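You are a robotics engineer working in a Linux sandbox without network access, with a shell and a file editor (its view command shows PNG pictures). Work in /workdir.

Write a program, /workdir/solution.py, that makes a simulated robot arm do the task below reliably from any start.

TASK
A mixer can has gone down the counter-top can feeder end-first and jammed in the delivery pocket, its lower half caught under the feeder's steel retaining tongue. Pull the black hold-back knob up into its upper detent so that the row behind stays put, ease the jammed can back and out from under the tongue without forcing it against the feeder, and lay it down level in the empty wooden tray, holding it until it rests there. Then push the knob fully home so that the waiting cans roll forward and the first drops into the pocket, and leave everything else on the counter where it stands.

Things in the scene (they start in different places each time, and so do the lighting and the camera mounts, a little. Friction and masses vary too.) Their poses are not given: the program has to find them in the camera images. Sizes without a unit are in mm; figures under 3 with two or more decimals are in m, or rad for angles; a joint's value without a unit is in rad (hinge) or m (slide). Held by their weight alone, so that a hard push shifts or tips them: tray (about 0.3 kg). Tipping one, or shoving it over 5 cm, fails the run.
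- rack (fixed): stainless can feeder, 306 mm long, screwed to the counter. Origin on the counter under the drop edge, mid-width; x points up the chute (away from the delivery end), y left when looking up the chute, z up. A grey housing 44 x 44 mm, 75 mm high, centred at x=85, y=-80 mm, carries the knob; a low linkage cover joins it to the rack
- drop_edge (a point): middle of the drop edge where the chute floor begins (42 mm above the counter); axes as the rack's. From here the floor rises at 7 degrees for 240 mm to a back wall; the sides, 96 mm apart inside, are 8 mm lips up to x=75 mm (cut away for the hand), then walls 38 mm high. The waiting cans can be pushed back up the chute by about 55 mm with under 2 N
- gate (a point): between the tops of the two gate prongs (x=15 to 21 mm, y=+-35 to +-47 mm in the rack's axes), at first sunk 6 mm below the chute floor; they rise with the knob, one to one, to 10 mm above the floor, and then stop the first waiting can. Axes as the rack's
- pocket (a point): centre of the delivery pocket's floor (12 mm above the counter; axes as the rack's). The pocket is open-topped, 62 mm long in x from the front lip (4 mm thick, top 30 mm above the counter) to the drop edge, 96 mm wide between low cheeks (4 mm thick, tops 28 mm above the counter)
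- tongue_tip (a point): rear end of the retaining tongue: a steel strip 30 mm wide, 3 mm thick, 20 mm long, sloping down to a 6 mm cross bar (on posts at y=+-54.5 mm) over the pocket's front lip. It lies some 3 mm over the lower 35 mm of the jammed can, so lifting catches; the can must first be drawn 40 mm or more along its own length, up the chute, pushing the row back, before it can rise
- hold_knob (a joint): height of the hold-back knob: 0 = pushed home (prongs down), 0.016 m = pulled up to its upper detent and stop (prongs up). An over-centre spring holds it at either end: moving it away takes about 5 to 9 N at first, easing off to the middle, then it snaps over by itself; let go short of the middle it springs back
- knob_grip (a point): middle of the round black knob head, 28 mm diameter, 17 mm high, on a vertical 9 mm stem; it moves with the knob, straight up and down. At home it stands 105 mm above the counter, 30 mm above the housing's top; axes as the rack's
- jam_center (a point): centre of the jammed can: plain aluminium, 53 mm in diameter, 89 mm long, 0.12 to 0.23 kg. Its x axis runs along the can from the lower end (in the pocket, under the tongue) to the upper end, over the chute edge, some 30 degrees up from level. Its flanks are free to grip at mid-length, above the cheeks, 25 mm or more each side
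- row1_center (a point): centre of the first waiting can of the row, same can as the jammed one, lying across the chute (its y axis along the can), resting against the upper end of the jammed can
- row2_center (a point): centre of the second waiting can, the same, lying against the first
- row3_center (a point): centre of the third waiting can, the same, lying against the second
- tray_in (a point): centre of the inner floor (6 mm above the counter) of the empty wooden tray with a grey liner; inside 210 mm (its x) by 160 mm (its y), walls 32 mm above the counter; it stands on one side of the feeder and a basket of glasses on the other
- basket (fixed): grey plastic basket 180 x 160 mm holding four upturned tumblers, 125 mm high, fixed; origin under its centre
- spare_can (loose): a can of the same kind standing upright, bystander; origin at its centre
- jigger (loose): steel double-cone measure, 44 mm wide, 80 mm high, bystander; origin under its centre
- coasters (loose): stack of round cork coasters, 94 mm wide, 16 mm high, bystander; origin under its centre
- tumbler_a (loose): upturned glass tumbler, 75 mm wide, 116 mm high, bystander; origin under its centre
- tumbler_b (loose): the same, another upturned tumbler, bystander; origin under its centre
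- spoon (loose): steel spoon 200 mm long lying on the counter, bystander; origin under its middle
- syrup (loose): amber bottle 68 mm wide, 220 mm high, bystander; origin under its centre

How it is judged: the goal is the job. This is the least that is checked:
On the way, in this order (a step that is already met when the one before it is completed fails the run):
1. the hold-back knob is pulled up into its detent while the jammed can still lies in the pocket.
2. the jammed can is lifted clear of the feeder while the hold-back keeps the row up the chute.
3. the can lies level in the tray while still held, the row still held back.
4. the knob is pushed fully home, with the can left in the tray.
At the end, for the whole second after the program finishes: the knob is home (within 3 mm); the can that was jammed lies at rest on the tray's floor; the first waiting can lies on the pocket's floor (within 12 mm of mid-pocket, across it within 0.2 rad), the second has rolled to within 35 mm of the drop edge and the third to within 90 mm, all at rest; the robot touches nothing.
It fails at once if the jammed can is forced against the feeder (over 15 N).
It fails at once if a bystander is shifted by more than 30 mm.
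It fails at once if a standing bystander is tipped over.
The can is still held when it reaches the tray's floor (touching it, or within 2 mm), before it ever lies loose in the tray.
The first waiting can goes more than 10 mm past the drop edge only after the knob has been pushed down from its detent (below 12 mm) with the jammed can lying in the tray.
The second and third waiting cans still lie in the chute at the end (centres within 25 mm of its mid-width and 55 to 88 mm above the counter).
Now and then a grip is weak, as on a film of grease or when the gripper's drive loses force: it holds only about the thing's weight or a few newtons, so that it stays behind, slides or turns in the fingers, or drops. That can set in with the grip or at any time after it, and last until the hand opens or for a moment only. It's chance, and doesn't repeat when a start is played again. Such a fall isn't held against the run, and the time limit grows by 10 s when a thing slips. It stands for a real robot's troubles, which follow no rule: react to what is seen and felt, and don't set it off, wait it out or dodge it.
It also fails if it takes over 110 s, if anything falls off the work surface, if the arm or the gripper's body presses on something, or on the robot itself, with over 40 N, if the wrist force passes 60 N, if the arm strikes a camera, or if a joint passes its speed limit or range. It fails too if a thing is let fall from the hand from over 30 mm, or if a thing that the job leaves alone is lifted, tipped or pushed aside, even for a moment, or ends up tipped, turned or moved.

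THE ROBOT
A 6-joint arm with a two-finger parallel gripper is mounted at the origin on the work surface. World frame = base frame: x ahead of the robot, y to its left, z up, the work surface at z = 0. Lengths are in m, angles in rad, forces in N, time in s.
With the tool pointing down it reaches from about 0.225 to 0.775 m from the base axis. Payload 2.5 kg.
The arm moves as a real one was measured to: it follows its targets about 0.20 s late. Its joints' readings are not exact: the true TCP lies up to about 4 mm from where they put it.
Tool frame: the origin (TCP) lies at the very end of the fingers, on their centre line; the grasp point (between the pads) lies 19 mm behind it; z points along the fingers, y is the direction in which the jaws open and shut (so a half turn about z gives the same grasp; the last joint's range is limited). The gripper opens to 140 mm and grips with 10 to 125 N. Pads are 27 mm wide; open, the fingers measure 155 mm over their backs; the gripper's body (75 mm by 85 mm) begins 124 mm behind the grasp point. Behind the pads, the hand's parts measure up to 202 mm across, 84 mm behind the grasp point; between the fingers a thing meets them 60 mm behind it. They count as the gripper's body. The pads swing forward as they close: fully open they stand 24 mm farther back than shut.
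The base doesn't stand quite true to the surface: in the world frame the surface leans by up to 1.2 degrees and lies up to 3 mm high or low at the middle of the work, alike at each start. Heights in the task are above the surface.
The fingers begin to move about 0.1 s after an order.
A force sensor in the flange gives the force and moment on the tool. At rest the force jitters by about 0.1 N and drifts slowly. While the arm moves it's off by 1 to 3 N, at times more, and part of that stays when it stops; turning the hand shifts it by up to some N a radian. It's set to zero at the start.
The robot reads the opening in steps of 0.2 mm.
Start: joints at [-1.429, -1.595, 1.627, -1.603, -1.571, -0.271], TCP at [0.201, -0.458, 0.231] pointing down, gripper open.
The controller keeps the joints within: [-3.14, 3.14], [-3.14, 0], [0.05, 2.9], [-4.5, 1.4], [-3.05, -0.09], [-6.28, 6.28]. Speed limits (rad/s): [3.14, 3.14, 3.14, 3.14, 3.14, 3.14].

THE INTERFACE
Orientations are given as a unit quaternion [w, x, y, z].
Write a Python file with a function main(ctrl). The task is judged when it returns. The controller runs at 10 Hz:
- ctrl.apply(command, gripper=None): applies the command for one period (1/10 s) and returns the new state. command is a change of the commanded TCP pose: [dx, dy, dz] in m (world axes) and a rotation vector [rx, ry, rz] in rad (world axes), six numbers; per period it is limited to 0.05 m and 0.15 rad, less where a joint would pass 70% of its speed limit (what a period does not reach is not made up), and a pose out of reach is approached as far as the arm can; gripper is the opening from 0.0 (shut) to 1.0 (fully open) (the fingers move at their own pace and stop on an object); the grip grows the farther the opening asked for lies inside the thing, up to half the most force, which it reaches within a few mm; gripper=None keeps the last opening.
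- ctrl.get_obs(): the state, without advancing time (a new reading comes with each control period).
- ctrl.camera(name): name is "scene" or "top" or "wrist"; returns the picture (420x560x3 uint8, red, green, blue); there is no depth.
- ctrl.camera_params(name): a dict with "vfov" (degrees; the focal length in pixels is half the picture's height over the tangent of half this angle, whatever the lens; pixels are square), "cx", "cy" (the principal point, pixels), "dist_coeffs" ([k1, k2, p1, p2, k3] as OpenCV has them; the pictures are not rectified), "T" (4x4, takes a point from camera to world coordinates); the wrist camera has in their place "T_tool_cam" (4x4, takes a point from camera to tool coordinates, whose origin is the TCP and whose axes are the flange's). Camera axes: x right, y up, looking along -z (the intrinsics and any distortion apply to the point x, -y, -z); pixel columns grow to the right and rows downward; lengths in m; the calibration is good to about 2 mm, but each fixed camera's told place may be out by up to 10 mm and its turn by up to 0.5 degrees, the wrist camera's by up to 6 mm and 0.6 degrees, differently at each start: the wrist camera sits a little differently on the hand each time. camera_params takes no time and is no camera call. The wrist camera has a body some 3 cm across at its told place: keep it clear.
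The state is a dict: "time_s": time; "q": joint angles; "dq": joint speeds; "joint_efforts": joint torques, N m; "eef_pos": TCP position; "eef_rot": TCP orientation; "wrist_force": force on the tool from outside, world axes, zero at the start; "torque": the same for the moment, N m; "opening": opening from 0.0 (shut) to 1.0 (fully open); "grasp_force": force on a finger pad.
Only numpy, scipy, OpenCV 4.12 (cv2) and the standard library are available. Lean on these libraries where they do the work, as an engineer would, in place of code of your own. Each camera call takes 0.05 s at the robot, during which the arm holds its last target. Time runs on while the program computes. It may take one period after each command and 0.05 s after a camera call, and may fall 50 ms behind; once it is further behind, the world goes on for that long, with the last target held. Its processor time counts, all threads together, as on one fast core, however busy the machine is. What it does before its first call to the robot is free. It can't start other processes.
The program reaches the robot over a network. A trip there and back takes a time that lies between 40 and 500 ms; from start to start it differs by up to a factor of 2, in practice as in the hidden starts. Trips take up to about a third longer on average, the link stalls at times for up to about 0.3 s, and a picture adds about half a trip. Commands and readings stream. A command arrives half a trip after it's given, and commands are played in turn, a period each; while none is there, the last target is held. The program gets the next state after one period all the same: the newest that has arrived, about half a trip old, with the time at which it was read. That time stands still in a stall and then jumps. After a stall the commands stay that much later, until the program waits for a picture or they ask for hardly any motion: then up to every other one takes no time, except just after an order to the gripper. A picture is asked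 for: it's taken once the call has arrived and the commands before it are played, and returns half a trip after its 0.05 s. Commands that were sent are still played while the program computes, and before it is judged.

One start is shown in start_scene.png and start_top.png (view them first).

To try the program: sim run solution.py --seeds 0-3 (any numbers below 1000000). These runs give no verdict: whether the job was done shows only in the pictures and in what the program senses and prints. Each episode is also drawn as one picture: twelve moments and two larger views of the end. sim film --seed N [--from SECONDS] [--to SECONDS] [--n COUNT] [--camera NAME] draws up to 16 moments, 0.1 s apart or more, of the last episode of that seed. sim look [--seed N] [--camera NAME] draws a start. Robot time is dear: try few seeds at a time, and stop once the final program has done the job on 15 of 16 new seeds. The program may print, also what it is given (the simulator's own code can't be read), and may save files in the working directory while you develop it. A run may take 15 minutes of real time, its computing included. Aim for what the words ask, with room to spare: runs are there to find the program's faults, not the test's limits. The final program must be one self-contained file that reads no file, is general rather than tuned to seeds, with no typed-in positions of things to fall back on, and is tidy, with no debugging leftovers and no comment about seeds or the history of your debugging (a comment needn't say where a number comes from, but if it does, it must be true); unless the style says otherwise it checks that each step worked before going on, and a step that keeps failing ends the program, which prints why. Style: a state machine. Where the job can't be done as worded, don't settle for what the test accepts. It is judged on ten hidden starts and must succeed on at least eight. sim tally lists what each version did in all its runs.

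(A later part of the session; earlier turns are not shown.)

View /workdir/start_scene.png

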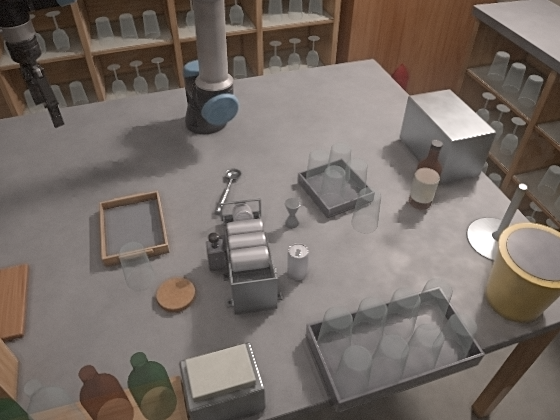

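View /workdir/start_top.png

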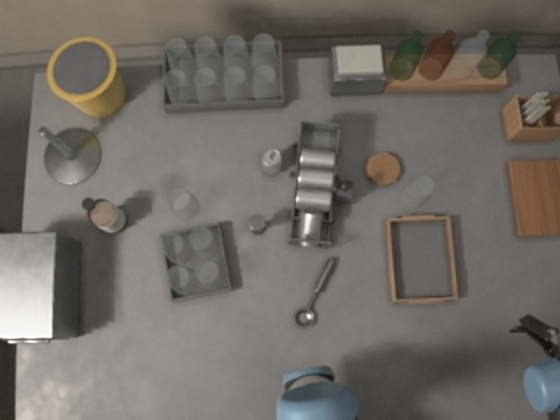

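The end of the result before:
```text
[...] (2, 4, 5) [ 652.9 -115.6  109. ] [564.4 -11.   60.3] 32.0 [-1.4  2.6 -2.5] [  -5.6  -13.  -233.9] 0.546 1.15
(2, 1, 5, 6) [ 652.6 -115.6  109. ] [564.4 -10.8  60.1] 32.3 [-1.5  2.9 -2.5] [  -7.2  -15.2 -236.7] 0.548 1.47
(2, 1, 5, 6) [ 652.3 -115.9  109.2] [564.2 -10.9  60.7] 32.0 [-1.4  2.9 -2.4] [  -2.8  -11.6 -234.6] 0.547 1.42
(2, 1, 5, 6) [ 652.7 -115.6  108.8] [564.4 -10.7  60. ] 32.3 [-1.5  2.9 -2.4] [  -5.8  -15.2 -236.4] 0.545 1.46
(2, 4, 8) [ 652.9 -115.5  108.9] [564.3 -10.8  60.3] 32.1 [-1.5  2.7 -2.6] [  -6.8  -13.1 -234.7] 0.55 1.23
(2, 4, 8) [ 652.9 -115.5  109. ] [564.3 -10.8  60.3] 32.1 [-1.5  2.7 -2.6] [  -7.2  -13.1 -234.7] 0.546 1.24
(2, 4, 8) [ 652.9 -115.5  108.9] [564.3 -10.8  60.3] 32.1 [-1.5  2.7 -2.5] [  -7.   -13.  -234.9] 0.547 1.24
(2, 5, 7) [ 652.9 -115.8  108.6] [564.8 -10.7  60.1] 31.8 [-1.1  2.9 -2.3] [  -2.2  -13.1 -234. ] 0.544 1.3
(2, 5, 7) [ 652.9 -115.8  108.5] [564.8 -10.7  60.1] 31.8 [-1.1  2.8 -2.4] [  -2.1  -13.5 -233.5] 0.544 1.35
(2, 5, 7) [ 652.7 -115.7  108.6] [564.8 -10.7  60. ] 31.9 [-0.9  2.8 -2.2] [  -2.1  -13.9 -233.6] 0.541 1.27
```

```bash
cd /workdir; cat > rec.py <<'E'


# ---- development recorder
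import pickle as _pk, os as _os
_main = main
class _Rec:
    def __init__(s, c): s.c, s.log, s.pics = c, [], []
    def apply(s, cmd, gripper=None):
        o = s.c.apply(cmd, gripper); s.log.append((np.array(cmd), gripper, o)); return o
    def get_obs(s): return s.c.get_obs()
    def camera_params(s, n): return s.c.camera_params(n)
    def camera(s, n):
        im = s.c.camera(n); s.pics.append((n, s.c.camera_params(n), im, len(s.log))); return im
def main(ctrl):
    np.set_printoptions(precision=2, suppress=True, linewidth=170)
    r = _Rec(ctrl)
    try: _main(r)
    finally:
        p = ctrl.camera_params('top')['T'][:3, 3]
        key = '%04d' % (int(abs(p.sum()) * 1e7) % 10000); print('REC', key)
        _pk.dump((r.log, r.pics), open('/workdir/d/r%s.pkl' % key, 'wb'))
E
cat > e1.py <<'E'

def hand(frame, position, yaw=0.0, pitch=0.0):
    return frame @ pose(position, (Rot.from_euler("ZYX", [yaw, -pitch, np.pi])).as_rotvec())
class Arm:
    def __init__(s, ctrl):
        s.ctrl, s.obs = ctrl, ctrl.get_obs(); s.target = tool_pose(s.obs); s.grip=None
    def step(s, dp=np.zeros(3), dr=np.zeros(3)):
        s.target[:3,3]+=dp; s.target[:3,:3]=Rot.from_rotvec(dr).as_matrix()@s.target[:3,:3]
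        s.obs=s.ctrl.apply(np.r_[dp,dr], s.grip)
    def wait(s,n):
        for _ in range(n): s.step()
    def move(s,T,v=.025):
        dp=T[:3,3]-s.target[:3,3]; dr=Rot.from_matrix(T[:3,:3]@s.target[:3,:3].T).as_rotvec()
        n=int(np.ceil(max(np.linalg.norm(dp)/v,np.linalg.norm(dr)/.085,3)))
        t=np.linspace(0,1,n+1)
        for d in np.diff(3*t**2-2*t**3): s.step(dp*d,dr*d)
    def look(s):
        s.wait(4); im=s.ctrl.camera('wrist'); s.step()
        return View(im,s.ctrl.camera_params('wrist'),tool_pose(s.obs),s.obs['opening']*.14)
    def force(s,n=3):
        F=[]
        for _ in range(n): s.step(); F.append(np.r_[s.obs['wrist_force'],s.obs['torque']*10])
        return np.mean(F,0)
def main(ctrl):
    a=Arm(ctrl); top=View(ctrl.camera('top'),ctrl.camera_params('top'))
    rough,_=spot_feeder(top); tray,_=spot_tray(top)
    R0=pose([*rough[:2],0],rough[2]*EZ); views=[]
    a.move(hand(R0,[-.09,0,.22],0,.54))
    for p,y,t in [([-.09,0,.15],0,.54),([-.01,0,.16],0,0),([.05,0,.17],-np.pi/2,0)]:
        a.move(hand(R0,p,y,t)); views.append(a.look())
    (rack,mount,c,ax),sc=survey_feeder(views,rough); print(a.obs['time_s'],sc,rack[:3,3]*1e3,c*1e3,ax)
    def rep(tag,F0,n=5):
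        a.wait(n); F=a.force()-F0; Rm=a.target[:3,:3]
        print(tag,'t%.1f'%a.obs['time_s'],'F',F[:3]@Rm,'M',F[3:]@Rm,'op %.1f gf %.1f'%(a.obs['opening']*140,a.obs['grasp_force']),'err',(a.obs['eef_pos']-a.target[:3,3])*1e3)
    a.grip=50/140
    a.move(hand(rack,KNOB+[0,0,.04],-np.pi/2)); a.look()
    a.move(hand(rack,KNOB+[0,0,-.012],-np.pi/2),.01); a.wait(6); F0=a.force()
    for g in [33,30,28,26.5,25,22]:
        a.grip=g/140; rep('g%s'%g,F0,4)
        if abs(a.obs['wrist_force']-F0[:3]).max()>20: break
    a.look()
    for i in range(8): a.step(rack[:3,2]*.002); rep('up%d'%(2*i+2),F0,3)
    a.grip=50/140; rep('open',F0)
    a.move(hand(rack,KNOB+[0,0,.07],-np.pi/2)); a.grip=76/140
    yaw,pitch=np.arctan2(ax[1],ax[0]),np.arcsin(ax[2]); n=direction(yaw,pitch+np.pi/2)
    a.move(hand(rack,c+n*.12,yaw,pitch)); a.look()
    a.move(hand(rack,c+n*.04,yaw,pitch)); a.move(hand(rack,c-n*.014,yaw,pitch),.008); a.look(); F0=a.force()
    for g in [60,56,54,52.5,51,49,45]:
        a.grip=g/140; rep('g%s'%g,F0,4)
        if abs(a.obs['wrist_force']-F0[:3]).max()>10: break
    a.look()
    X,N=a.target[:3,0].copy(),-a.target[:3,2].copy()
    a.step(N*.0006); rep('n',F0);a.step(N*.0006); rep('n',F0)
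    for i in range(8):
        for k in range(4): a.step(X*.0015)
        rep('draw%d'%(6*i+6),F0,2)
        if abs(a.obs['wrist_force']-F0[:3]).max()>10: break
    a.look()
    for i in range(6):
        for k in range(4): a.step(N*.002)
        rep('lift%d'%(8*i+8),F0,2)
    a.move(pose([0,0,.07])@a.target); a.look(); rep('air',F0)
    Tt=pose([*tray[:2],0],tray[2]*EZ)
    a.move(hand(Tt,[0,0,.19])); a.look(); a.move(hand(Tt,[0,0,.0185+.008])); a.look(); F0=a.force()
    for i in range(14):
        a.step(-EZ*.001); rep('down z=%.1f'%(a.target[2,3]*1e3),F0,2)
        if a.obs['wrist_force'][2]-F0[2]>12: break
    a.grip=80/140; rep('open',F0); a.move(hand(Tt,[0,0,.19])); a.look(); a.grip=0
    a.move(hand(rack,KNOB+[0,0,.08])); a.move(hand(rack,KNOB+[0,0,.0265])); a.wait(5); F0=a.force()
    for d in [2,2,2,2,2,2,2,2,1,1,1,1,1]:
        a.step(-EZ*d*MM); rep('push %.1f'%((a.target[2,3]-apply(rack,KNOB)[2]-.0085)*1e3),F0,2)
        if a.obs['wrist_force'][2]-F0[2]>15: break
    a.move(hand(rack,KNOB+[0,0,.08])); a.grip=1;a.move(hand(rack,[-.01,0,.17])); a.look()
E
cat vis.py e1.py rec.py > run.py; sim run run.py --seeds 0
```

```text
seed 0: ran (71.37 s, 0.89 s of it while the program computed)
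  peaks (forces smoothed over 0.04 s; joint_speed as a share of its limit): {'wrist_N': 19.22, 'joint_speed': 0.49}
  printed:
    8.4833 0.5528778995998096 [590.12 -18.8    1.53] [-26.13   1.37  58.41] [ 0.85 -0.    0.52]
    g33 t12.4 F [-0.01 -0.04  0.03] M [ 0.03  0.05 -0.02] op 33.0 gf 0.0 err [0.05 0.03 0.  ]
    g30 t13.1 F [-0.2  -0.06  0.05] M [ 0.11  0.02 -0.  ] op 30.0 gf 0.0 err [0.06 0.02 0.04]
    g28 t13.8 F [-0.22  0.72 -0.39] M [-2.01  0.01 -0.02] op 28.1 gf 0.3 err [-0.04  0.01  0.01]
    g26.5 t14.5 F [-0.17  1.16 -1.44] M [-4.03  0.04  0.03] op 27.1 gf 14.6 err [-0.06 -0.02  0.08]
    g25 t15.2 F [-0.22  1.61 -2.52] M [-5.51 -0.03 -0.03] op 26.1 gf 30.5 err [-0.02 -0.01  0.18]
    g22 t15.9 F [-0.18  2.37 -4.26] M [-8.51 -0.18  0.16] op 24.5 gf 61.1 err [ 0.01 -0.02  0.34]
    up2 t17.4 F [ 0.07 -2.12  7.13] M [7.79 0.35 0.03] op 24.5 gf 61.2 err [-0.14  0.03 -0.67]
    up4 t18.1 F [-0.27 -1.71  6.66] M [ 6.44 -0.02  0.09] op 24.5 gf 61.3 err [-0.19  0.06 -0.68]
    up6 t18.8 F [-0.47 -0.83  5.15] M [ 3.62 -0.42  0.29] op 24.5 gf 61.3 err [-0.17  0.1  -0.55]
    up8 t19.5 F [-0.45  0.05  3.09] M [-0.15 -1.08  0.19] op 24.5 gf 61.6 err [-0.14  0.13 -0.36]
    up10 t20.2 F [-0.9   1.25  0.28] M [-4.31 -1.82  0.12] op 24.5 gf 61.9 err [-0.11  0.11 -0.15]
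    up12 t20.9 F [-1.13  2.1  -2.04] M [-7.62 -2.47  0.15] op 24.5 gf 62.1 err [-0.08  0.15  0.07]
    up14 t21.6 F [-1.4   2.45 -3.68] M [-9.43 -3.14  0.08] op 24.5 gf 62.2 err [-0.02  0.11  0.18]
    up16 t22.1 F [-1.51  2.81 -3.81] M [-10.1   -3.68   0.04] op 24.5 gf 62.2 err [-0.01  0.2  -0.03]
    open t23.1 F [-0.5  -0.25  0.35] M [ 0.08 -0.08 -0.05] op 49.9 gf 0.0 err [ 0.01 -0.04  0.03]
    g60 t29.3 F [ 0.01 -0.04  0.28] M [-0.05 -0.03  0.01] op 60.1 gf 0.0 err [ 0.01 -0.02 -0.01]
    g56 t30.0 F [ 0.28 -0.14  0.31] M [-0.02  0.01  0.04] op 55.9 gf 0.0 err [ 0.04 -0.01  0.05]
    g54 t30.7 F [ 0.18 -0.    0.35] M [ 0.05 -0.03  0.04] op 53.9 gf 0.0 err [ 0.02 -0.01  0.02]
    g52.5 t31.4 F [ 0.04  0.04 -0.51] M [ 0.13 -0.55  0.03] op 52.7 gf 5.0 err [ 0.03 -0.02  0.04]
    g51 t32.1 F [-0.57  0.17 -3.08] M [-0.53 -3.2  -0.02] op 51.7 gf 21.6 err [ 0.01 -0.03  0.08]
    g49 t32.8 F [-1.7   0.33 -6.48] M [-1.28 -6.71 -0.01] op 50.5 gf 44.7 err [ 0.05 -0.    0.23]
    g45 t33.5 F [-2.23  0.63 -9.13] M [-1.5  -8.59  0.04] op 49.7 gf 61.2 err [ 0.06 -0.01  0.31]
    n t35.2 F [0.44 0.   0.43] M [-0.16  0.69 -0.06] op 49.7 gf 62.0 err [ 0.04 -0.04  0.05]
    n t36.1 F [0.89 0.28 2.86] M [-0.07  3.06 -0.15] op 49.7 gf 62.3 err [ 0.05 -0.04 -0.  ]
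    draw6 t37.0 F [-2.14  0.1   2.2 ] M [-0.02 -7.79 -0.04] op 49.7 gf 62.3 err [-0.51  0.15 -0.6 ]
    draw12 t37.9 F [-2.35  0.2   1.91] M [-0.09 -7.98 -0.02] op 49.7 gf 62.3 err [-0.54  0.11 -0.62]
    draw18 t38.8 F [-2.59 -0.06  1.98] M [-0.05 -7.96  0.03] op 49.7 gf 62.2 err [-0.5   0.09 -0.59]
    draw24 t39.7 F [-2.27 -0.07  1.66] M [ 0.03 -7.71  0.02] op 49.7 gf 62.2 err [-0.5   0.14 -0.57]
    draw30 t40.6 F [-2.35 -0.11  1.34] M [ 0.04 -7.57  0.03] op 49.7 gf 62.2 err [-0.49  0.11 -0.53]
    draw36 t41.5 F [-2.2  -0.03  1.58] M [-0.03 -7.45  0.1 ] op 49.7 gf 62.2 err [-0.45  0.14 -0.51]
    draw42 t42.4 F [-2.16  0.23  1.18] M [-0.1  -7.26  0.03] op 49.7 gf 62.2 err [-0.45  0.14 -0.5 ]
    draw48 t43.3 F [-2.16 -0.04  0.83] M [-0.04 -7.02  0.01] op 49.7 gf 62.3 err [-0.44  0.09 -0.48]
    lift8 t45.1 F [-1.12  0.15  2.38] M [-0.14 -4.28  0.09] op 49.7 gf 62.3 err [-0.06  0.02 -0.59]
    lift16 t46.0 F [-1.2   0.11  2.05] M [-0.07 -4.15  0.06] op 49.7 gf 62.3 err [ 0.02 -0.01 -0.62]
    lift24 t46.9 F [-0.93 -0.02  1.82] M [-0.06 -3.66  0.06] op 49.7 gf 62.3 err [ 0.    0.01 -0.51]
    lift32 t47.8 F [-1.05  0.24  1.8 ] M [-0.14 -3.92  0.05] op 49.7 gf 62.3 err [-0.   -0.01 -0.56]
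    lift40 t48.7 F [-0.87  0.09  2.35] M [-0.04 -3.42  0.03] op 49.7 gf 62.3 err [ 0.03 -0.03 -0.54]
    lift48 t49.6 F [-0.92  0.03  2.35] M [-0.11 -3.54  0.01] op 49.7 gf 62.3 err [ 0.02 -0.03 -0.54]
    air t51.5 F [-1.16  0.16  2.6 ] M [-0.1  -3.62  0.02] op 49.7 gf 62.3 err [-0.18  0.01 -0.37]
    down z=25.5 t56.2 F [-0.35 -0.12 -1.05] M [ 0.51 -0.4  -0.01] op 49.7 gf 62.3 err [-0.05  0.04  0.03]
    down z=24.5 t56.9 F [-1.97 -0.96 -6.93] M [ 3.64 -3.31 -0.38] op 49.7 gf 62.9 err [ 0.11 -0.21  0.46]
    down z=23.5 t57.5 F [ -3.45  -1.92 -14.1 ] M [ 6.91 -6.1  -0.6 ] op 49.7 gf 63.5 err [ 0.35 -0.54  1.01]
    open t58.2 F [-0.17 -0.04 -2.09] M [ 0.2  -0.09  0.01] op 80.0 gf 0.0 err [ 0.03 -0.02  0.01]
    push 16.0 t62.7 F [-1.89  0.23 -4.31] M [-0.52 -6.33  0.03] op 0.0 gf 2.2 err [ 0.07 -0.08  0.62]
    push 14.0 t63.3 F [-1.68  0.63 -3.51] M [-1.08 -5.18  0.11] op 0.0 gf 1.7 err [ 0.02 -0.11  0.52]
    push 12.0 t63.9 F [-0.71  0.66 -1.45] M [-1.63 -2.33  0.05] op 0.0 gf 0.6 err [ 0.01 -0.06  0.31]
    push 10.0 t64.5 F [-0.07  0.55 -0.17] M [-0.19  0.4  -0.04] op 0.0 gf 0.0 err [ 0.01 -0.    0.16]
    push 8.0 t65.1 F [-0.01  0.52  0.37] M [-0.09  0.29  0.02] op 0.0 gf 0.0 err [ 0.01 -0.    0.18]
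    push 6.0 t65.6 F [-0.01  0.36  0.12] M [ 0.01  0.28 -0.09] op 0.0 gf 0.0 err [0.01 0.01 0.65]
    push 4.0 t66.3 F [0.04 0.58 0.35] M [-0.08  0.37 -0.02] op 0.0 gf 0.0 err [ 0.   -0.02  0.26]
    push 2.0 t66.9 F [0.12 0.29 0.11] M [-0.13  0.38 -0.  ] op 0.0 gf 0.0 err [-0.   -0.04  0.23]
    push 1.0 t67.5 F [-2.7   0.42 -6.42] M [-0.07 -8.83 -0.  ] op 0.0 gf 4.1 err [ 0.08 -0.07  0.81]
    push -0.0 t68.1 F [ -6.57   0.16 -15.4 ] M [  0.24 -22.02   0.04] op 0.0 gf 8.6 err [ 0.2  -0.16  1.6 ]
    REC 0773
seed 0 drawn, picture: /workdir/pics/film_3_0.png
1 run
```

```bash
cd /workdir; cat > show.py <<'E'
import pickle,sys,cv2,numpy as np
l,P=pickle.load(open(f'd/r{sys.argv[1]}.pkl','rb'))
a=int(sys.argv[2]) if len(sys.argv)>2 else 0
I=[]
for k,(n,p,im,i) in enumerate(P):
    im=im[...,::-1].copy(); cv2.putText(im,f'{k} t={l[min(i,len(l)-1)][2]["time_s"]:.1f}',(5,20),0,.6,(0,255,255),2); I.append(im)
I=I[a:a+12]
while len(I)%3: I.append(I[0]*0)
cv2.imwrite('m.png',np.vstack([np.hstack(I[i:i+3]) for i in range(0,len(I),3)]))
E
python3 show.py 0773 4
```

View /workdir/m.png

View /workdir/pics/film_3_0.png

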